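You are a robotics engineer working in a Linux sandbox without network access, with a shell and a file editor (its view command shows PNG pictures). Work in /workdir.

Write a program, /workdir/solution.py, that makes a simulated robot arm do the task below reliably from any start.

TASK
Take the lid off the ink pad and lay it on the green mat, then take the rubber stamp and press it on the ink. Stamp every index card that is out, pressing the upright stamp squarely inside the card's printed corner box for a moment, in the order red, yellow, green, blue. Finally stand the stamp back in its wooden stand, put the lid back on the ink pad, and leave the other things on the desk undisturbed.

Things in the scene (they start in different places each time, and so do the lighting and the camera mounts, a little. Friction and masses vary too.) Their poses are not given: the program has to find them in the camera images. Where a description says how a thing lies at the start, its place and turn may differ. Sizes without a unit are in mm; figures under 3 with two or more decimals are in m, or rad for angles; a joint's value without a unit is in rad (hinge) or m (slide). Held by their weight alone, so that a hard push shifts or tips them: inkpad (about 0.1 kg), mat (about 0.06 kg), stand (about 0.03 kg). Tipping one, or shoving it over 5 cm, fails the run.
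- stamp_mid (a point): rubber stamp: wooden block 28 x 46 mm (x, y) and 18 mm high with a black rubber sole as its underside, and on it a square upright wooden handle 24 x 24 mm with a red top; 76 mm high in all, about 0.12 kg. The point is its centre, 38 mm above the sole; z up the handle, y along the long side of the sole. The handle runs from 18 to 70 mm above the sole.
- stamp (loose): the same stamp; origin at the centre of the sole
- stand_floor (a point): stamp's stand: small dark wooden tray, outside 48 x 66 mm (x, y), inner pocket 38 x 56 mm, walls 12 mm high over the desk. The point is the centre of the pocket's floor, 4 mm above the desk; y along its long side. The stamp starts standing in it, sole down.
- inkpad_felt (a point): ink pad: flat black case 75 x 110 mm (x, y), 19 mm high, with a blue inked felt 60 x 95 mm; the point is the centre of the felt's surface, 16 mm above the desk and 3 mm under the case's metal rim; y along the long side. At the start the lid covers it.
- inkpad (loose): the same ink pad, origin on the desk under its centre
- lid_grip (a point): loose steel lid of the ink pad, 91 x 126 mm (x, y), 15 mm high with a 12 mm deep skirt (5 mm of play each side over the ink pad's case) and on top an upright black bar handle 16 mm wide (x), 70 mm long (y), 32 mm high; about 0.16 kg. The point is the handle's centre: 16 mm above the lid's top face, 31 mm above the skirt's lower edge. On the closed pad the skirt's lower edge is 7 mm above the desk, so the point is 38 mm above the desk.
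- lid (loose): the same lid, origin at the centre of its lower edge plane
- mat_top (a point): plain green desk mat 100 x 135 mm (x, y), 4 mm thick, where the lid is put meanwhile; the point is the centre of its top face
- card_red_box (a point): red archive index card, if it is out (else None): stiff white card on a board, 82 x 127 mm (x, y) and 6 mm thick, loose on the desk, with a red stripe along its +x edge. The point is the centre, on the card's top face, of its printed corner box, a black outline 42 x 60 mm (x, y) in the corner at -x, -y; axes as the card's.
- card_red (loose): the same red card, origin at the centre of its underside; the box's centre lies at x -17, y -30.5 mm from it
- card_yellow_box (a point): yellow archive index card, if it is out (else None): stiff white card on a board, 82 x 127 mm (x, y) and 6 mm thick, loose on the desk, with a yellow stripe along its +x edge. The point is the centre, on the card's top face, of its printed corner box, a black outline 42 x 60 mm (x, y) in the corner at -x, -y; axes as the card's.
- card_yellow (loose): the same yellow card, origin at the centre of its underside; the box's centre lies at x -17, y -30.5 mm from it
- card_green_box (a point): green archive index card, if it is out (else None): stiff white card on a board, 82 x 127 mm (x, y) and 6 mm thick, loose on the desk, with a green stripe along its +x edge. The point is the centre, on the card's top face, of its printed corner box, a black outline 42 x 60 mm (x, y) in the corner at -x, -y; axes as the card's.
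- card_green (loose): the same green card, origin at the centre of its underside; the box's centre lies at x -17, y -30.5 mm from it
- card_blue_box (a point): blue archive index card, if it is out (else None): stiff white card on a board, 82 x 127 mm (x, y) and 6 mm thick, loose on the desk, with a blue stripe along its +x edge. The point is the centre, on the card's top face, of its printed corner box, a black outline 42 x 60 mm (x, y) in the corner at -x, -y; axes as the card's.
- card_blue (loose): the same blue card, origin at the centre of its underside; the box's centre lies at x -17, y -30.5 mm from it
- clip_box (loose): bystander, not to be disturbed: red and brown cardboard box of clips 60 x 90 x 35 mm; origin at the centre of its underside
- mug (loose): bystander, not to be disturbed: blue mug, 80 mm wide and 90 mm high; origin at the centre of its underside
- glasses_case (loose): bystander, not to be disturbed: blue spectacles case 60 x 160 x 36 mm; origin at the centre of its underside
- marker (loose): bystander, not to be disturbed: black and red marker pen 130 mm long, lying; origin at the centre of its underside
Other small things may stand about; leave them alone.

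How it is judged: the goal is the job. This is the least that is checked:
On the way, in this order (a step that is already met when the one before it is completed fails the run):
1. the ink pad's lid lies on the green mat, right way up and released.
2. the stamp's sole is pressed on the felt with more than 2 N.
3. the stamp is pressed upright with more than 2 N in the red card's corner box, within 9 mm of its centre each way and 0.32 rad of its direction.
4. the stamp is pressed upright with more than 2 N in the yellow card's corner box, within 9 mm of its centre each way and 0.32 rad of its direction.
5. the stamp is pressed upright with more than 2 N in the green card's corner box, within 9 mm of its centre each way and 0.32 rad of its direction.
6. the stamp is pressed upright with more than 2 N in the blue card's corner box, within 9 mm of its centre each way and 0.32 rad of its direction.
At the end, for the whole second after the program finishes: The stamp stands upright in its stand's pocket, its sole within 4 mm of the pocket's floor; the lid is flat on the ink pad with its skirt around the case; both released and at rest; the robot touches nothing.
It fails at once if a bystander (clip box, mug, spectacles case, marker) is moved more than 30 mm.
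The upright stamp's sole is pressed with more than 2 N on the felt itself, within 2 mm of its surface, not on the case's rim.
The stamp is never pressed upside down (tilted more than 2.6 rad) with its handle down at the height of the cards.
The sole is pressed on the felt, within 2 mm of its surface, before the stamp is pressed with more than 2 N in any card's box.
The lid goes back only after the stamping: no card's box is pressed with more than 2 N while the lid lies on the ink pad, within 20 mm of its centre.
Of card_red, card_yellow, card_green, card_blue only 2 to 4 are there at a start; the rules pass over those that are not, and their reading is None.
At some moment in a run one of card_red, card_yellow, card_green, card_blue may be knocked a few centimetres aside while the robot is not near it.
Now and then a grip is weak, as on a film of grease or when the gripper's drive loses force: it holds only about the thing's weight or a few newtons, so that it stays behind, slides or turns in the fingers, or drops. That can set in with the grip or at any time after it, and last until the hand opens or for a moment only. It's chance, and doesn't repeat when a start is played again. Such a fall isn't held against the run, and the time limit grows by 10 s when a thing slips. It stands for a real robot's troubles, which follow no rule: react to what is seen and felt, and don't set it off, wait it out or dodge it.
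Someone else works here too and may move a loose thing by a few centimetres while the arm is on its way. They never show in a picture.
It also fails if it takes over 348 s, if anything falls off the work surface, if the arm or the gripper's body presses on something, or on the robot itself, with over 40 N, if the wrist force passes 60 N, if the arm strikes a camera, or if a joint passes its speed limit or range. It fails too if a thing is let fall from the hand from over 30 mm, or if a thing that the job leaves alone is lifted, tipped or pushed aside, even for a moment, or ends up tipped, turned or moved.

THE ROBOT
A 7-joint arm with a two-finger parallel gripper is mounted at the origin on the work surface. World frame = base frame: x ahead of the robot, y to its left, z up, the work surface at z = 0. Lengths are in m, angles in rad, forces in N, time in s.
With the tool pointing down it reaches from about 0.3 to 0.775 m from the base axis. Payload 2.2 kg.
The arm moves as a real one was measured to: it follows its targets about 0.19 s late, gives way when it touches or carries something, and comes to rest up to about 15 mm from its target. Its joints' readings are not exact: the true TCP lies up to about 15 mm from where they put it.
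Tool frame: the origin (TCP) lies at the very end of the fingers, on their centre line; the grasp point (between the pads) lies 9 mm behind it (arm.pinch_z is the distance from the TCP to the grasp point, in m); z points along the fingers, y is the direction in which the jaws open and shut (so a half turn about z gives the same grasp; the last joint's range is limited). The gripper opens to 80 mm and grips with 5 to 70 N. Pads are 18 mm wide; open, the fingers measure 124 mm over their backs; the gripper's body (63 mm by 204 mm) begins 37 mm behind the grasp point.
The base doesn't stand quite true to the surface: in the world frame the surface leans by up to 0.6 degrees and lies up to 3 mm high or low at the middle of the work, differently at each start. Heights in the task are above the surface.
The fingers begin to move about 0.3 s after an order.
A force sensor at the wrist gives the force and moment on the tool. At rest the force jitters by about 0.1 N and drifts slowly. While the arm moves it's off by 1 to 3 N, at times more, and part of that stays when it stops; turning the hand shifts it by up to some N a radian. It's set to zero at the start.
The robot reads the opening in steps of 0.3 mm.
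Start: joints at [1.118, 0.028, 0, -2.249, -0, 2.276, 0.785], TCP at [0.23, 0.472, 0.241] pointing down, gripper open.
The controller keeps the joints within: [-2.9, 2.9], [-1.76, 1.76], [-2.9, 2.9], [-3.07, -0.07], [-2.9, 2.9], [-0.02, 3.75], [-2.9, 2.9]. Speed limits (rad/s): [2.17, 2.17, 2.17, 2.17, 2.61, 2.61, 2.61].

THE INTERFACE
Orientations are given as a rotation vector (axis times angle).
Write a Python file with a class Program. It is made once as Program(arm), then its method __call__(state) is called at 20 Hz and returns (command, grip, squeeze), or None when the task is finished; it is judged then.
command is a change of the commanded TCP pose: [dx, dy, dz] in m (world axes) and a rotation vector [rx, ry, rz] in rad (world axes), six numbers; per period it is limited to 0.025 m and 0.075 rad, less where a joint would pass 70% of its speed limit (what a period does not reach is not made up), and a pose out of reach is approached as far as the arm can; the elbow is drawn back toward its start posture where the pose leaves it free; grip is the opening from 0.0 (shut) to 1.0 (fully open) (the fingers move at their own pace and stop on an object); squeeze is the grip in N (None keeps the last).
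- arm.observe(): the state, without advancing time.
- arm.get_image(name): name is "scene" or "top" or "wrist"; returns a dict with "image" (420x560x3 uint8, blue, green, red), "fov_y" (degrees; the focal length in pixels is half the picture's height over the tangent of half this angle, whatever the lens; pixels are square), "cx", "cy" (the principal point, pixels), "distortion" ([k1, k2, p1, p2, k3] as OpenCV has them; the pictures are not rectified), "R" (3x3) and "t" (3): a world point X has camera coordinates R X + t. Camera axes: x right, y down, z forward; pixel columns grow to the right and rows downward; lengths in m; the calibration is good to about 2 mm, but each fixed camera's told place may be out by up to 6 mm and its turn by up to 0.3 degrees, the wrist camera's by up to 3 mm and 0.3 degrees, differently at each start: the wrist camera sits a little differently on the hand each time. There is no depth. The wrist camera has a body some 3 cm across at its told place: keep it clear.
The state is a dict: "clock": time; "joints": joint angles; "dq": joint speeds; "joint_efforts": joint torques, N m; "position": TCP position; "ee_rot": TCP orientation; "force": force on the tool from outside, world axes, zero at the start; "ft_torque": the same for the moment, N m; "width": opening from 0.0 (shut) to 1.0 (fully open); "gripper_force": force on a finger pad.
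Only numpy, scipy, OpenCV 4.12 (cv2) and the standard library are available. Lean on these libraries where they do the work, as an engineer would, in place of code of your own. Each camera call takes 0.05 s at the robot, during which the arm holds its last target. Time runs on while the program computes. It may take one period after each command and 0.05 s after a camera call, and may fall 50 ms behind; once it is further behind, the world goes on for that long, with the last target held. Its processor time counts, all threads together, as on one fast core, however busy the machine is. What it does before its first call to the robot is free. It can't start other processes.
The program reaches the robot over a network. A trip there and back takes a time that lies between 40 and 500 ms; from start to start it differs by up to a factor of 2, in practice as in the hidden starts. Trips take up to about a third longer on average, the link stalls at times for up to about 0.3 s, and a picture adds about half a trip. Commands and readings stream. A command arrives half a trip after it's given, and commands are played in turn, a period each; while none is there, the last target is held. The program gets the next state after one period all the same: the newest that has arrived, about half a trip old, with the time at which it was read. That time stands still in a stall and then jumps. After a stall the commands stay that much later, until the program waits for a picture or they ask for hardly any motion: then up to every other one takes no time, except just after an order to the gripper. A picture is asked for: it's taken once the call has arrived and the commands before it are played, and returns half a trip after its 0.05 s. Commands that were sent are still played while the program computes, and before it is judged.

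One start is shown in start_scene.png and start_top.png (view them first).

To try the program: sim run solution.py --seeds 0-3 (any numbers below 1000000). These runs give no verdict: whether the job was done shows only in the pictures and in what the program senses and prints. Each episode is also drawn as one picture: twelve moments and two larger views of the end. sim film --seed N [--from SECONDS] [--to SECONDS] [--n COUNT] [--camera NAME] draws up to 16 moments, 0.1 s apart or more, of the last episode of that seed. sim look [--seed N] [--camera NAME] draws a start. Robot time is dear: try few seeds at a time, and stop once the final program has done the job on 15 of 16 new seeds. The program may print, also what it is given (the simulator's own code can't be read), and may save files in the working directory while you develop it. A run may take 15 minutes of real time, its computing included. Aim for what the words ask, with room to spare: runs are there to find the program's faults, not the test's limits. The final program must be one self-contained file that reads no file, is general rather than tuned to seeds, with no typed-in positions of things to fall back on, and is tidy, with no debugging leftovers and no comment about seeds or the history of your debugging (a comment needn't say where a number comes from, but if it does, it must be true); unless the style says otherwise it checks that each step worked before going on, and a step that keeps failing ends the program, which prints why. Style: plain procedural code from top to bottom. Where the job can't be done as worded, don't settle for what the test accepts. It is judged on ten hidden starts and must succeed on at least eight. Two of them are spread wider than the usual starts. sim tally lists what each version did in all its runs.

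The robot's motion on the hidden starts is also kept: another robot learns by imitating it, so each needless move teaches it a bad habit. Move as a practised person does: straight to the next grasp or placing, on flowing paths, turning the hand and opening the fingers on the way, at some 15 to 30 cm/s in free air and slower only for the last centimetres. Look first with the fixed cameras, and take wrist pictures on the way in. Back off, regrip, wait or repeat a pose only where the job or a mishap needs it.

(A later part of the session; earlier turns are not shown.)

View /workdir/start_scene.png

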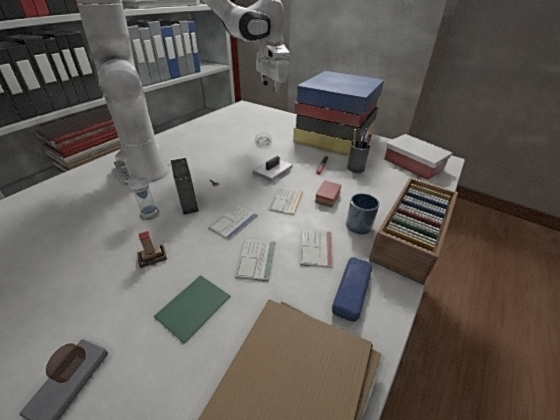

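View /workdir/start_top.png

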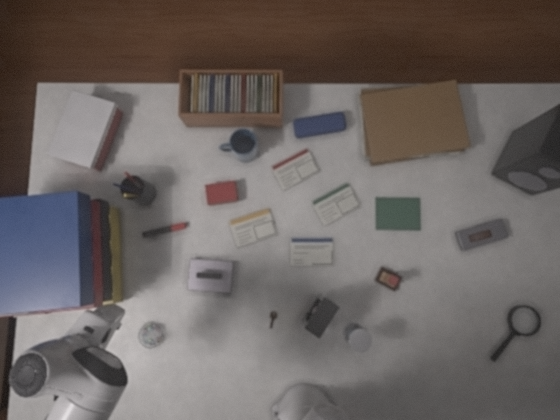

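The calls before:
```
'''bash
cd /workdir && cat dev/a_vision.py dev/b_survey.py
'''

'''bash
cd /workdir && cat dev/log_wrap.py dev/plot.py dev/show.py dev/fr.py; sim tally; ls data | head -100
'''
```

```text
"""Ink a rubber stamp and stamp the index cards, in colour order.

The fixed cameras give the layout of the desk.  On the way in to each thing a
wrist picture gives its pose, and that of whatever the hand holds, by fitting
the outlines of simple box models.  Contacts are checked with the force sensor.

Poses are 4x4 matrices in the world frame; lengths are in m unless marked mm.
"""
import itertools
from types import SimpleNamespace

import cv2
import numpy as np
from scipy.spatial.transform import Rotation

MM = 0.001


# ------------------------------------------------------------------ geometry

def pose(x=0.0, y=0.0, z=0.0, turn=(0.0, 0.0, 0.0)):
    T = np.eye(4)
    T[:3, :3] = cv2.Rodrigues(np.array(turn, float))[0]
    T[:3, 3] = x, y, z
    return T


def level_pose(x=0.0, y=0.0, z=0.0, yaw=0.0):
    return pose(x, y, z, (0.0, 0.0, yaw))


def yaw_of(T):
    return np.arctan2(T[1, 0] - T[0, 1], T[0, 0] + T[1, 1])


def jaw_heading(tool):
    return np.arctan2(tool[1, 1], tool[0, 1])


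def tilt_of(T):
    """The angle between the frame's z axis and the vertical, up or down."""
    return np.arccos(min(abs(T[2, 2]), 1.0))


def levelled(T):
    return level_pose(*T[:3, 3], yaw_of(T))


def moved(T, step):
    """T shifted by step[:3] and turned about its own origin by step[3:], in world axes."""
    out = pose(*(T[:3, 3] + step[:3]), step[3:])
    out[:3, :3] = out[:3, :3] @ T[:3, :3]
    return out


def spun(T, yaw):
    return moved(T, np.r_[0, 0, 0, 0, 0, yaw])


def raised(T, height):
    return pose(z=height) @ T


def step_between(A, B):
    """The step for which moved(A, step) is B."""
    turn = Rotation.from_matrix(B[:3, :3] @ A[:3, :3].T).as_rotvec()
    return np.r_[B[:3, 3] - A[:3, 3], turn]


def apply(T, points):
    return points @ T[:3, :3].T + T[:3, 3]


def wrap(angle, period=2 * np.pi):
    return (angle + period / 2) % period - period / 2


inv = np.linalg.inv
norm = np.linalg.norm


# -------------------------------------------------------------------- models

# What sets a part off from its surroundings: weights on log blue, green, red.
DARK = (-0.33, -0.33, -0.33)
DARK_WOOD = (-1.1, -0.1, 0.9)
PALE_WOOD = (-0.9, 0.1, 1.1)
ANY = (0.0, 0.0, 0.0)
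LINE = None    # a thin printed line, not the edge of a patch
TINT = {"red": (-0.5, -0.5, 1.0), "yellow": (-1.0, 0.5, 0.5),
        "green": (-0.3, 1.6, -1.3), "blue": (1.0, -0.2, -0.8)}


def box(size, z, look, at=(0, 0), rounding=0.0, fine=False):
    """A part of a thing, in mm.  Fine parts are left out of the coarse search."""
    return SimpleNamespace(centre=np.array([*at, (z[0] + z[1]) / 2]) * MM,
                           half=np.array([*size, z[1] - z[0]]) * MM / 2,
                           look=look or ANY, line=look is LINE, rounding=rounding * MM, fine=fine)


CORNERS = np.array(list(itertools.product((-1, 1), repeat=3)))
BOX_AT = (-17, -30.5)
MODELS = {
    "lid": [box((91, 126), (15, 15), ANY), box((15, 69), (15, 47), DARK, rounding=2),
            box((91, 126), (0, 15), ANY, fine=True)],
    "mat": [box((100, 135), (0, 4), TINT["green"])],
    "pad": [box((75, 110), (0, 19), DARK), box((61.5, 96.5), (16, 16), TINT["blue"])],
    "stand": [box((48, 66), (0, 12), DARK_WOOD)],
    "stamp": [box((24, 24), (69, 76), TINT["red"], rounding=2.5),
              box((24, 24), (18, 70), ANY, rounding=2.5),
              box((28, 46), (4, 18), PALE_WOOD, rounding=1.5),
              box((28, 46), (0, 4), DARK, fine=True)],
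}
for colour, tint in TINT.items():
    MODELS[colour] = [box((11.8, 123), (6, 6), tint, at=(34.6, 0)), box((41, 59), (6, 6), LINE, at=BOX_AT)]


def hand_parts(gap):
    """Fingers and body in the tool frame, generously sized, for an opening of `gap` mm."""
    parts = [box((36, 210), (-70, -46), ANY)]
    for side in (-1, 1):
        parts.append(box((21, 11), (-22, 1), ANY, at=(0, side * (gap / 2 + 10))))
        parts.append(box((24, 18), (-46, -18), ANY, at=(0, side * (gap / 2 + 14))))
    return parts


# -------------------------------------------------------------------- vision

def make_view(shot):
    """A rectified log-colour picture with its pinhole camera."""
    height, width = shot["image"].shape[:2]
    focal = height / 2 / np.tan(np.radians(shot["fov_y"]) / 2)
    K = np.array([[focal, 0, shot["cx"]], [0, focal, shot["cy"]], [0, 0, 1]])
    image = cv2.undistort(shot["image"], K, np.array(shot["distortion"], float))
    from_world = np.eye(4)
    from_world[:3, :3], from_world[:3, 3] = shot["R"], shot["t"]
    image = cv2.GaussianBlur(image.astype(np.float32), (0, 0), 0.7)
    log = cv2.log(image + 12)
    lines = cv2.morphologyEx(log[..., 1], cv2.MORPH_BLACKHAT, np.ones((7, 7), np.uint8))
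    return SimpleNamespace(image=image, log=log, lines=lines, wide_lines=cv2.dilate(lines, np.ones((5, 5), np.uint8)),
                           P=K @ from_world[:3], pose=inv(from_world), focal=focal, size=np.array([width, height]))


def project(view, points):
    h = points @ view.P[:, :3].T + view.P[:, 3]
    return h[..., :2] / h[..., 2:]


def sample(image, pixels):
    """Interpolated values at a 2-D array of pixels."""
    return cv2.remap(image, pixels.astype(np.float32), None, cv2.INTER_LINEAR,
                     borderMode=cv2.BORDER_REPLICATE)


def hidden(points, eye, T, part, margin):
    """Which points lie behind `part`, grown by `margin`, of a thing at T."""
    to_part = inv(T)
    start = apply(to_part, eye) - part.centre
    rays = apply(to_part, points) - part.centre - start + 1e-12
    a, b = (part.half + margin - start) / rays, (-part.half - margin - start) / rays
    enter, leave = np.minimum(a, b).max(1), np.maximum(a, b).min(1)
    return (enter < leave) & (enter < 1) & (leave > 0)


def outline(view, parts, T, spacing, blockers=()):
    """Points on the parts' visible outlines, about `spacing` apart, in the thing's frame."""
    eye = view.pose[:3, 3]
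    local_eye = apply(inv(T), eye)
    points, outward, owner, axis = [], [], [], []
    for index, part in enumerate(parts):
        half = part.half - part.rounding
        e = local_eye - part.centre
        for (a, b, c), sb, sc in itertools.product(((0, 1, 2), (1, 2, 0), (2, 0, 1)), (-1, 1), (-1, 1)):
            if (sb * e[b] > half[b]) == (sc * e[c] > half[c]):
                continue
            length = 2 * half[a] * np.hypot(e[b], e[c]) / norm(e)
            if length < 8 * MM:
                continue
            count = int(length / spacing) + 3
            along = (np.arange(count) + 1.0) / (count + 1) * 2 - 1
            p, n = np.zeros((count, 3)), np.zeros(3)
            p[:, a], p[:, b], p[:, c] = along * half[a], sb * half[b], sc * half[c]
            n[b], n[c] = p[0, c] - e[c], e[b] - p[0, b]
            n *= np.sign(n @ p[0]) / norm(n)
            points.append(p + part.centre + n * part.rounding)
            outward.append(np.tile(n, (count, 1)))
            owner += [index] * count
            axis += [a] * count
    points, outward, owner = np.vstack(points), np.vstack(outward), np.array(owner)
    world = apply(T, points)
    pixels = project(view, world)
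    seen = np.all((pixels > 5) & (pixels < view.size - 6), axis=1)
    for index, part in enumerate(parts):
        if part.half[2] > 0:
            inside = np.all(np.abs(points - part.centre) < part.half - 1.1 * MM, axis=1)
            seen &= (owner == index) | inside | ~hidden(world, eye, T, part, -0.5 * MM)
    for other_pose, other_parts in blockers:
        for part in other_parts:
            seen &= ~hidden(world, eye, other_pose, part, 1.5 * MM)
    facing = outward @ T[:3, :3].T @ view.pose[:3, :2]
    return SimpleNamespace(points=points[seen], axis=np.array(axis)[seen], owner=owner[seen],
                           line=np.array([part.line for part in parts])[owner[seen]],
                           normals=(facing / norm(facing, axis=1, keepdims=True))[seen],
                           looks=np.array([part.look for part in parts], np.float32)[owner[seen]])


def contrast(difference, looks):
    """How well colour differences (inside minus outside; points x samples x 3) suit each point."""
    value = (difference @ looks[:, :, None])[..., 0]
    plain = ~looks.any(axis=1)
    value[plain] = np.sqrt(np.einsum("ijk,ijk->ij", difference[plain], difference[plain]) / 3)
    return value


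def disc(reach, pitch):
    """A grid of shifts along x and y."""
    ticks = np.arange(-round(reach / pitch), round(reach / pitch) + 1) * pitch
    return np.array([(x, y, 0) for x in ticks for y in ticks if np.hypot(x, y) <= reach + pitch / 2])


def search(views, parts, starts, shifts, covered=None):
    """Try each start pose at each shift; returns (score, pose) for each start, best first."""
    parts = [part for part in parts if not part.fine]
    pitch = norm(shifts[1] - shifts[0])
    results = []
    for T in starts:
        score = np.zeros(len(shifts))
        for view in views:
            edge = outline(view, parts, T, 40 * MM)
            if len(edge.points) == 0:
                continue
            h = (apply(T, edge.points) @ view.P[:, :3].T + view.P[:, 3]).astype(np.float32)
            dh = (shifts @ view.P[:, :3].T).astype(np.float32)
            depth = h[:, 2:] + dh[:, 2]
            pixels = np.dstack([(h[:, :1] + dh[:, 0]) / depth, (h[:, 1:2] + dh[:, 1]) / depth])
            gap = (edge.normals * np.maximum(0.75 * pitch * view.focal / h[:, 2:], 1.2))[:, None]
            value = contrast(sample(view.log, pixels - gap) - sample(view.log, pixels + gap), edge.looks)
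            if edge.line.any():
                value[edge.line] = sample(view.wide_lines, pixels[edge.line]) / 2
            value = np.tanh(value / 0.25)
            if covered is not None:
                value += sample(covered, pixels) * (0.15 - value)
            score += value.mean(0) / len(views)
        best = score.argmax()
        results.append((score[best], pose(*shifts[best]) @ T))
    return sorted(results, key=lambda result: -result[0])


def find_edges(view, edge, T, span):
    """For each outline point: its pixel, the offset of the best edge along its normal, the edge's strength."""
    pixels = project(view, apply(T, edge.points))

    def along(image, offsets):
        return sample(image, pixels[:, None] + edge.normals[:, None] * offsets[..., None])

    offsets = np.arange(-span, span + 0.25, 0.5)
    value = contrast(along(view.log, offsets - 1) - along(view.log, offsets + 1), edge.looks)
    value[edge.line] = along(view.lines, offsets)[edge.line] / 2
    peaks = (value[:, 1:-1] >= value[:, :-2]) & (value[:, 1:-1] > value[:, 2:])
    merit = np.tanh(value[:, 1:-1] / 0.25) * peaks / (1 + (offsets[1:-1] / span) ** 2)
    row, best = np.arange(len(value)), merit.argmax(1) + 1
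    offset, strength = offsets[best], value[row, best] * peaks[row, best - 1]

    # An edge lies where the colour is half way from the inside's to the outside's.
    colours = along(view.image, offset[:, None] + np.linspace(-2, 2, 9))
    change = colours[:, :1] - colours[:, -1:]
    inside = np.sum((colours - colours[:, -1:]) * change, 2) / (np.sum(change ** 2, 2) + 1e-3)
    return pixels, offset + (0.5 * np.clip(inside, 0, 1).sum(1) - 2.25) * ~edge.line, strength


def refine(view, parts, T, frame, slack, spans=(8, 5, 3)):
    """Pull the model's outline onto the wrist picture's edges.

    `slack` says how far the pose may be off: three lengths and three angles in the axes of `frame`.
    Returns the pose and the share of the visible outline that lies on an edge.
    """
    in_frame, x = inv(frame) @ T, np.zeros(6)

    def placed(x):
        return frame @ pose(*(x * slack)[:3], (x * slack)[3:]) @ in_frame

    for span in spans:
        edge = outline(view, parts, placed(x), 4 * MM, view.blockers)
        if len(edge.points) < 12:
            return T, 0.0
        pixels, offset, strength = find_edges(view, edge, placed(x), span)
        weight = np.clip((strength - 0.03) / 0.1, 0, 1)
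        rates = [np.sum((project(view, apply(placed(x + d), edge.points)) - pixels) * edge.normals, 1) * 100
                 for d in np.eye(6) / 100]
        rates, step = np.array(rates).T, np.zeros(6)
        for scale in (span, span / 2, span / 3, span / 4):
            trust = weight / np.hypot(1, (rates @ step - offset) / scale) / 1.5
            step = np.linalg.lstsq(np.vstack([rates * trust[:, None], np.eye(6)]),
                                   np.r_[offset * trust, -x], rcond=None)[0]
        x = x + step
    _, offset, strength = find_edges(view, edge, placed(x), 3)
    on_edge = np.clip(2.5 - np.abs(offset), 0, 1) * np.clip(strength / 0.12, 0, 1)
    return placed(x), np.average(on_edge, weights=1 / (np.bincount(edge.owner)[edge.owner] + 10))


def cover_mask(view, blockers, margin=2 * MM):
    """1 where the picture shows the hand or its load, and along its border."""
    mask = np.ones(view.size[::-1], np.float32)
    mask[3:-3, 3:-3] = 0
    for T, parts in blockers:
        for part in parts:
            pixels = project(view, apply(T, part.centre + CORNERS * (part.half + margin)))
            cv2.fillConvexPoly(mask, cv2.convexHull(np.clip(pixels, -3000, 3000).astype(np.int32)), 1.0)
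    return mask


# ------------------------------------------------- the desk in the fixed views

CELL = 2.5 * MM
DESK = np.stack(np.broadcast_arrays(*np.mgrid[0.1:0.95:CELL, -0.75:0.75:CELL], 0.0), axis=-1)
RADIUS = norm(DESK, axis=-1)
IN_REACH = (RADIUS > 0.29) & (RADIUS < 0.79)
STRIPE_HUE = {"red": (-0.075, -0.075, 0.15), "yellow": (-0.14, 0.035, 0.105),
              "green": (-0.005, 0.05, -0.045), "blue": (0.115, -0.03, -0.085)}
REST_HEIGHT = {"lid": 7 * MM, "stamp": 4 * MM}


def cells_of(points):
    """Row and column of the desk's cell under each point."""
    return np.clip(np.round((points - DESK[0, 0])[:, :2] / CELL).astype(int), 0, np.array(RADIUS.shape) - 1)


def plan_view(view, height):
    """Log colours over the desk at `height`, with the desk's own colour taken off."""
    colours = sample(view.log, project(view, DESK + (0, 0, height)))
    return colours - np.median(colours[IN_REACH][::20], axis=0)


def tinge(colours, name):
    """How far log colours lean toward a stripe's hue, 1 being the stripe's usual strength."""
    hue = np.array(STRIPE_HUE[name], np.float32)
    return colours @ hue / (hue @ hue)


def narrow(image, width):
    """What stands out of the image over less than `width`."""
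    cells = int(width / CELL) | 1
    return cv2.morphologyEx(image, cv2.MORPH_TOPHAT, np.ones((cells, cells), np.uint8))


def blobs(mask, lengths, widths):
    """Level poses, y along the long side, of the mask's patches of a given size in mm."""
    found = []
    for contour in cv2.findContours((mask & IN_REACH).astype(np.uint8), cv2.RETR_LIST, cv2.CHAIN_APPROX_SIMPLE)[0]:
        (column, row), (a, b), angle = cv2.minAreaRect(contour)
        length, width = (max(a, b) + 1) * CELL / MM, (min(a, b) + 1) * CELL / MM
        if lengths[0] <= length <= lengths[1] and widths[0] <= width <= widths[1]:
            yaw = -np.radians(angle if a >= b else angle + 90)
            found.append(level_pose(*(DESK[0, 0] + (row * CELL, column * CELL, 0)), yaw))
    return found


def best_match(views, parts, guesses, yaws):
    """The best (score, pose) near any of the guesses, each view being allowed its own small error."""
    best = (-1.0, None)
    for guess in guesses:
        starts = [guess @ level_pose(yaw=yaw) for yaw in yaws]
        score, T = search(views[:1], parts, starts, disc(15 * MM, 3 * MM))[0]
        for view in views[1:]:
            score = 0.7 * score + 0.3 * search([view], parts, [T], disc(15 * MM, 3 * MM))[0][0]
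        if score > best[0]:
            best = (score, T)
    return best


def box_ink(views, card):
    """How clearly the card's printed box shows: four dark sides around blank paper."""
    along = np.linspace(-0.8, 0.8, 9)
    rows = [np.c_[along * 21, np.full(9, y)] for y in (-30, 30)]
    rows += [np.c_[np.full(9, x), along * 30] for x in (-21, 21)]
    rows += [np.c_[np.full(9, x), along * 24] for x in (-11, -4, 4, 11)]
    local = np.concatenate([np.array(rows) + BOX_AT, np.full((8, 9, 1), 6.0)], axis=2) * MM
    points = np.array([apply(card @ level_pose(yaw=yaw), local) for yaw in (-0.05, 0, 0.05)])
    points = points[None] + disc(12 * MM, 2 * MM)[:, None, None, None]
    total = 0.0
    for view in views:
        ink = sample(view.lines, project(view, points).reshape(-1, 9, 2)).mean(1).reshape(-1, 8)
        total += np.max(np.sort(ink[:, :4], axis=1)[:, :2].mean(1) - ink[:, 4:].mean(1))
    return total


def stripe_colour(view, card):
    """The colour of the card's stripe and its strength where it is weakest."""
    local = np.array([[(x, y, 6) for y in np.linspace(-50, 50, 12)] for x in (35, 20, 50)]) * MM
    stripe, *sides = sample(view.log, project(view, apply(card, local))).reshape(3, 3, 4, 3).mean(2)
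    change = stripe - np.array(sides)
    name = max(STRIPE_HUE, key=lambda name: tinge(change.mean((0, 1)), name) * norm(STRIPE_HUE[name]))
    return name, tinge(change.mean(0), name).min() * (change[..., 0].mean(1).max() < -0.05)


def find_cards(views, colours):
    """The cards that are out, by colour."""
    plain = cv2.medianBlur((np.ptp(colours, axis=2) < 0.15).astype(np.uint8), 21) > 0
    dark = narrow(-colours[..., 0], 30 * MM)
    masks = [dark > 0.2, dark > 0.35]
    for name in STRIPE_HUE:
        stripes = narrow(tinge(colours, name), 30 * MM)
        masks += [(stripes > level) & (dark > 0.08) for level in (0.3, 0.55)]
    cards, merits, tried = {}, {}, []
    for guess in (T for mask in masks for T in blobs(mask & plain, (95, 145), (5, 28))):
        if any(norm(guess[:2, 3] - other[:2, 3]) < 6 * MM for other in tried):
            continue
        tried.append(guess)
        _, card = best_match(views[:1], [box((12, 123), (6, 6), (-1, 0, 0), at=(35, 0))],
                             [guess @ pose(x=-35 * MM)], [-0.04, 0.0, 0.04])
        name, strength = stripe_colour(views[0], card)
        if strength < 0.35:
            continue
        ways = [card, card @ level_pose(x=70 * MM, yaw=np.pi)]
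        inks = [box_ink(views, way) for way in ways]
        card, merit = ways[np.argmax(inks)], min(strength, 1) * max(inks)
        paper = np.percentile(colours[footprint(card @ pose(x=-8 * MM), (55, 110), 0)][:, 0], 25)
        if max(inks) > 0.025 and paper > -0.55 and merit > merits.get(name, 0):
            cards[name], merits[name] = card, merit
    return cards


def find_mat(views, colours):
    green = np.minimum(colours[..., 1] - colours[..., 2], 3 * (colours[..., 1] - colours[..., 0]))
    green = cv2.morphologyEx(green, cv2.MORPH_OPEN, np.ones((11, 11), np.uint8))
    guesses = [T for level in (0.06, 0.12, 0.2) for T in blobs(green > level, (110, 165), (75, 125))]
    return best_match(views, MODELS["mat"], guesses, [0.0])


def find_lid(views):
    bars = narrow(-plan_view(views[0], 45 * MM).mean(2), 40 * MM)
    guesses = [raised(T, REST_HEIGHT["lid"]) for level in (0.2, 0.35, 0.55)
               for T in blobs(bars > level, (55, 95), (8, 40))]
    return best_match(views, MODELS["lid"], guesses, [-0.16, -0.08, 0.0, 0.08, 0.16])


def find_stand(views):
    """The stand, with the stamp in it."""
    b, g, r = cv2.split(plan_view(views[0], 80 * MM))
    red = r - g - np.abs(g - b)
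    guesses = [T for level in (0.15, 0.25, 0.35) for T in blobs(red > level, (14, 45), (12, 34))]
    parts = [box((48, 66), (0, 12), DARK), box((24, 24), (74, 80), TINT["red"])]
    return best_match(views, parts, guesses, np.arange(0, np.pi, np.pi / 18))


def footprint(T, size, margin):
    """The desk's cells under a rectangle of `size` mm, grown by `margin`."""
    corners = np.array([(-1, -1, 0), (-1, 1, 0), (1, 1, 0), (1, -1, 0)]) * (np.array([*size, 0]) * MM / 2 + margin)
    cells = cells_of(apply(T, corners))[:, ::-1].astype(np.int32)
    return cv2.fillConvexPoly(np.zeros(RADIUS.shape, np.uint8), cells, 1) > 0


def clutter_heights(views, known):
    """For each cell, the greatest height at which both cameras see something other than the desk."""
    masks = []
    for view in views:
        colours = view.log - np.median(sample(view.log, project(view, DESK[IN_REACH][None, ::20]))[0], axis=0)
        darker = cv2.morphologyEx(colours[..., 1], cv2.MORPH_BLACKHAT, np.ones((41, 41), np.uint8))
        mask = (np.ptp(colours, axis=2) > 0.11) | (darker > 0.5)
        if view is views[1]:
            mask |= colours[..., 1] < -0.45
        masks.append(mask.astype(np.uint8))
    for T, parts in known:
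        masks[0][cover_mask(views[0], [(T, parts)], 8 * MM) > 0] = 0
    masks[0] = cv2.morphologyEx(masks[0], cv2.MORPH_OPEN, np.ones((4, 4), np.uint8))
    masks = [cv2.morphologyEx(mask, cv2.MORPH_CLOSE, np.ones((7, 7), np.uint8)) for mask in masks]
    coarse = DESK[::2, ::2]
    heights = np.zeros(coarse.shape[:2], np.float32)
    for height in np.arange(0.01, 0.26, 0.01):
        top, scene = (cv2.remap(mask, project(view, coarse + (0, 0, height)).astype(np.float32), None,
                                cv2.INTER_NEAREST, borderValue=1) for view, mask in zip(views, masks))
        heights[(top > 0) & ((scene > 0) | (height < 0.025)) & (heights > height - 0.035)] = height
    heights = cv2.medianBlur(heights, 3)

    # Over a broad thing this overstates the height, except along its far edge as the scene camera sees it.
    centre = tuple((views[1].pose[1::-1, 3] - coarse[0, 0, 1::-1]) / (2 * CELL))
    rays, near_top = (cv2.warpPolar(image, (320, 1440), centre, 320, cv2.INTER_NEAREST + cv2.WARP_FILL_OUTLIERS)
                      for image in (heights, cv2.dilate(heights, np.ones((7, 7), np.uint8))))
    for column in range(318, -1, -1):
        near_top[:, column] = np.where(rays[:, column + 1] > 0.025, near_top[:, column + 1], near_top[:, column])
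    limit = cv2.warpPolar(near_top, heights.shape[::-1], centre, 320, cv2.INTER_NEAREST + cv2.WARP_INVERSE_MAP)
    heights = np.minimum(heights, cv2.medianBlur(limit, 5))
    return cv2.resize(heights, RADIUS.shape[::-1], interpolation=cv2.INTER_NEAREST)
```

```text


# ---- development logging
import pickle, time, os
LOG=SimpleNamespace(ticks=[],pics=[],ev=[])
def _p(*a): print('%5.1f'%robot.state['clock'],*a)
def _mm(v): return ' '.join(['%.1f'%(x*1000) for x in v[:3]]+['%.0f'%(x*1000) for x in v[3:]])
_best_fit=best_fit
def best_fit(view,parts,starts,reach,slack,keep=2):
    T,q=_best_fit(view,parts,starts,reach,slack,keep)
    n=([k for k in MODELS if MODELS[k] is parts]+['stamp'])[0]
    LOG.pics[-1]['fits'].append((n,T,q,list(view.blockers),starts,reach,slack))
    s='%s q%.2f d[%s]'%(n,q,_mm(step_between(desk.things[n],T)))
    if robot.held:
        s+=' hand[%s]'%_mm(step_between(inv(robot.grasp),robot.in_hand))
        if reach<.01: o=inv(T)@view.tool@robot.in_hand; s+=' OFF[%s] %.3f'%(_mm(o[:3,3]-((-.017,-.0305,.006) if n in TINT else (0,0,.016))),wrap(yaw_of(o),np.pi))
    _p(s)
    return T,q
_cg=check_grip
def check_grip(view):
    pre=(robot.in_hand.copy(),robot.grasp.copy(),list(robot.jaw_centres),gap()); _cg(view)
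    LOG.pics[-1]['fits'].append((robot.held,view.tool@robot.in_hand,0,list(view.blockers),pre))
_lower=lower
def lower(goal,point,gate,tol,push=0.0):
    t=robot.state['clock']; LOG.ev.append((len(LOG.ticks),goal,point))
    f=yield from _lower(goal,point,gate,tol,push)
    if push: _p('     lower %.1fs lag %d felt %.1f'%(robot.state['clock']-t,lag_periods(),f),_mm(step_between(goal@point,tool_pose()@point)))
    return f
_grip=grip
def grip(name,T,grasp):
    yield from _grip(name,T,grasp); _p('     gripped',name,round(gap(),1),_mm(step_between(T@grasp,tool_pose())),'lean %.2f'%tilt_of(grasp),'across' if abs(grasp[1,1])>.5 else '')
class _Arm:
    def __init__(s,a): s.a=a; s.pinch_z=a.pinch_z; s.observe=a.observe
    def get_image(s,n):
        c=s.a.get_image(n); LOG.pics.append(dict(name=n,shot=c,fits=[],t=robot.state['clock'],held=robot.held)); return c
_P=Program
class Program(_P):
    def __init__(s,arm): _P.__init__(s,_Arm(arm))
    def __call__(s,st):
        try: r=_P.__call__(s,st)
        except Exception:
            import traceback; print(traceback.format_exc()); r=None
        LOG.ticks.append(dict(st,sent=robot.sent[-1],order=robot.gap_order,held=robot.held))
        if r is None:
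            key='%04d'%(abs(LOG.pics[1]['shot']['t'][0]*1e6)%10000); print('log',key,'drift',_mm(np.mean(robot.drifts,0)))
            pickle.dump((LOG,robot.camera_mount,getattr(desk,'clutter',None)),open('/workdir/data/run_%s.pkl'%key,'wb'))
        return r
import sys,pickle; sys.path.insert(0,'.')
from solution import *
LOG,mount,cl=pickle.load(open('data/run_%s.pkl'%sys.argv[1],'rb'))
T=LOG.ticks; t=np.array([l['clock'] for l in T]); p=np.array([l['position'] for l in T]); W=1800
im=np.full((1000,W,3),255,'u1')
def pl(y,y0,sc,c,tt=t): cv2.polylines(im,[np.c_[tt/t[-1]*W,y0-y*sc].astype('i4')],False,c,1,cv2.LINE_AA)
for s in range(0,int(t[-1]),2): x=int(s/t[-1]*W); cv2.line(im,(x,0),(x,1000),(225,)*3); cv2.putText(im,str(s),(x,12),0,.4,(0,0,0))
for y in range(0,1000,50): cv2.line(im,(0,y),(W,y),(235,)*3)
pl(p[:,2],300,1000,(255,0,0)); pl(np.array([l['sent'][2,3] for l in T]),300,1000,(200,200,0))
tt=np.arange(0,t[-1],.1); pp=np.array([np.interp(tt,t,p[:,i]) for i in range(3)]).T
pl(norm(np.gradient(pp,.1,axis=0),axis=1),650,1000,(0,0,255),tt)
pl(np.array([l['force'][2] for l in T]),900,10,(0,128,0)); pl(np.array([l['width'] for l in T]),1000,80,(0,0,0)); pl(np.array([l['joints'][6] for l in T]),750,30,(200,0,200))
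for q in LOG.pics: cv2.circle(im,(int(q['t']/t[-1]*W),320),4,(0,0,0),-1)
cv2.imwrite('pics/plot.png',im)
if len(sys.argv)>2:
  np.set_printoptions(linewidth=200,suppress=True,precision=1)
  for k in sys.argv[2:]:
    i,goal,pt=LOG.ev[int(k)]; print('--',k)
    for l in T[i:i+60:2]: print('%.2f'%l['clock'],step_between(goal@pt,l['sent']@pt)*1000,step_between(goal@pt,pose(*l['position'],l['ee_rot'])@pt)*1000,l['force'])
import sys,pickle; sys.path.insert(0,'.')
from solution import *
LOG,mount,cl=pickle.load(open('data/run_%s.pkl'%sys.argv[1],'rb'))
lo,hi=(float(sys.argv[2]),float(sys.argv[3])) if len(sys.argv)>2 else (0,999)
ims=[]
for p in LOG.pics[3:]:
    if not lo<=p['t']<=hi: continue
    v=make_view(p['shot']); im=np.clip(v.image*1.25,0,255).astype('u1')
    for n,T,q,bl,*_ in p['fits']:
        for x in project(v,apply(T,outline(v,MODELS[n],T,.004,bl).points)): cv2.circle(im,tuple((x*8).astype(int)),7,(0,255,0),-1,cv2.LINE_AA,3)
    cv2.putText(im,'%.1f '%p['t']+' '.join('%s %.2f'%(f[0],f[2]) for f in p['fits']),(5,20),0,.6,(0,0,255),2); ims.append(im)
ims=ims[:16]
c=3 if len(ims)<=12 else 4
while len(ims)%c: ims.append(ims[0]*0)
cv2.imwrite('pics/show.png',np.vstack([np.hstack(ims[i:i+c]) for i in range(0,len(ims),c)]))
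import sys,pickle; sys.path[:0]=['.','dev']
from solution import *
from kin import jac
np.set_printoptions(linewidth=200,suppress=True,precision=0)
for key in sys.argv[1:]:
  LOG,mount,cl=pickle.load(open('data/run_%s.pkl'%key,'rb')); T=LOG.ticks
  E=[];D=[]
  for i in range(30,len(T)):
    l=T[i]
    if abs(l['force'][2]+.7)>1.8 or l['clock']==T[i-1]['clock']: continue
    s=step_between(T[i-14]['sent'],T[i-5]['sent'])
    if norm(s[:3])>.02 or abs(s[5])>.05: continue
    J=jac(l['joints'],l['position'])
    e=step_between(pose(*l['position'],l['ee_rot']),T[i-9]['sent'])
    E.append(np.linalg.solve(J[:,[0,1,3,4,5,6]],e)); D.append(l['dq'][[0,1,3,4,5,6]])
  E=np.array(E)*1000;D=np.array(D)
  print(key,len(E),' | '.join('j%d %5.1f(%d) %5.1f(%d)'%(n,np.median(E[D[:,j]>.02,j]),(D[:,j]>.02).sum(),np.median(E[D[:,j]<-.02,j]),(D[:,j]<-.02).sum()) for j,n in enumerate((1,2,4,5,6,7))))
  print('    pct',np.percentile(E,3,axis=0),np.percentile(E,97,axis=0))
version 1, dev/grab.py: 2 runs, on seeds 0-1; peak wrist force 0 N, highest fall 0 mm, largest shift of a thing to be left alone 0 mm
version 2, dev/grab.py: 60 runs, on seeds 0-59; peak wrist force 0 N, highest fall 0 mm, largest shift of a thing to be left alone 0 mm
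version 3, dev/probe.py: 1 runs, on seeds 5; peak wrist force 13 N, highest fall 0 mm, largest shift of a thing to be left alone 0 mm
version 4, dev/logged.py: 1 runs, on seeds 5; peak wrist force 12 N, highest fall 0 mm, largest shift of a thing to be left alone 0 mm
version 5, dev/logged.py: 4 runs, on seeds 0-3; peak wrist force 12 N, highest fall 0 mm, largest shift of a thing to be left alone 0 mm
version 6, dev/logged.py: 4 runs, on seeds 0-3; peak wrist force 13 N, highest fall 0 mm, largest shift of a thing to be left alone 0 mm
The program as it stands hasn't run.
probe.pkl
run_2854.pkl
run_3079.pkl
run_4132.pkl
run_4947.pkl
run_7151.pkl
s_1799215946330.pkl
s_1799215946607.pkl
s_1799215950713.pkl
s_1799215950723.pkl
s_1799215955023.pkl
s_1799215955306.pkl
s_1799215957897.pkl
s_1799215958468.pkl
s_1799215961604.pkl
s_1799215961960.pkl
s_1799215964694.pkl
s_1799215964921.pkl
s_1799215967918.pkl
s_1799215968032.pkl
s_1799215970528.pkl
s_1799215971234.pkl
s_1799215974213.pkl
s_1799215974578.pkl
s_1799215977051.pkl
s_1799215977492.pkl
s_1799215980164.pkl
s_1799215980728.pkl
s_1799215982460.pkl
s_1799215982759.pkl
s_1799216610799.pkl
s_1799216610867.pkl
s_1799216611004.pkl
s_1799216611134.pkl
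s_1799216615996.pkl
s_1799216616033.pkl
s_1799216616338.pkl
s_1799216616890.pkl
s_1799216621089.pkl
s_1799216621784.pkl
s_1799216622283.pkl
s_1799216622665.pkl
s_1799216627653.pkl
s_1799216628594.pkl
s_1799216629802.pkl
s_1799216629869.pkl
s_1799216633078.pkl
s_1799216635069.pkl
s_1799216636465.pkl
s_1799216637502.pkl
s_1799216639754.pkl
s_1799216640616.pkl
s_1799216642500.pkl
s_1799216643239.pkl
s_1799216645280.pkl
s_1799216646869.pkl
s_1799216648853.pkl
s_1799216650042.pkl
s_1799216650945.pkl
s_1799216652807.pkl
s_1799216654873.pkl
s_1799216655878.pkl
s_1799216657608.pkl
s_1799216659100.pkl
s_1799216661081.pkl
s_1799216662413.pkl
```

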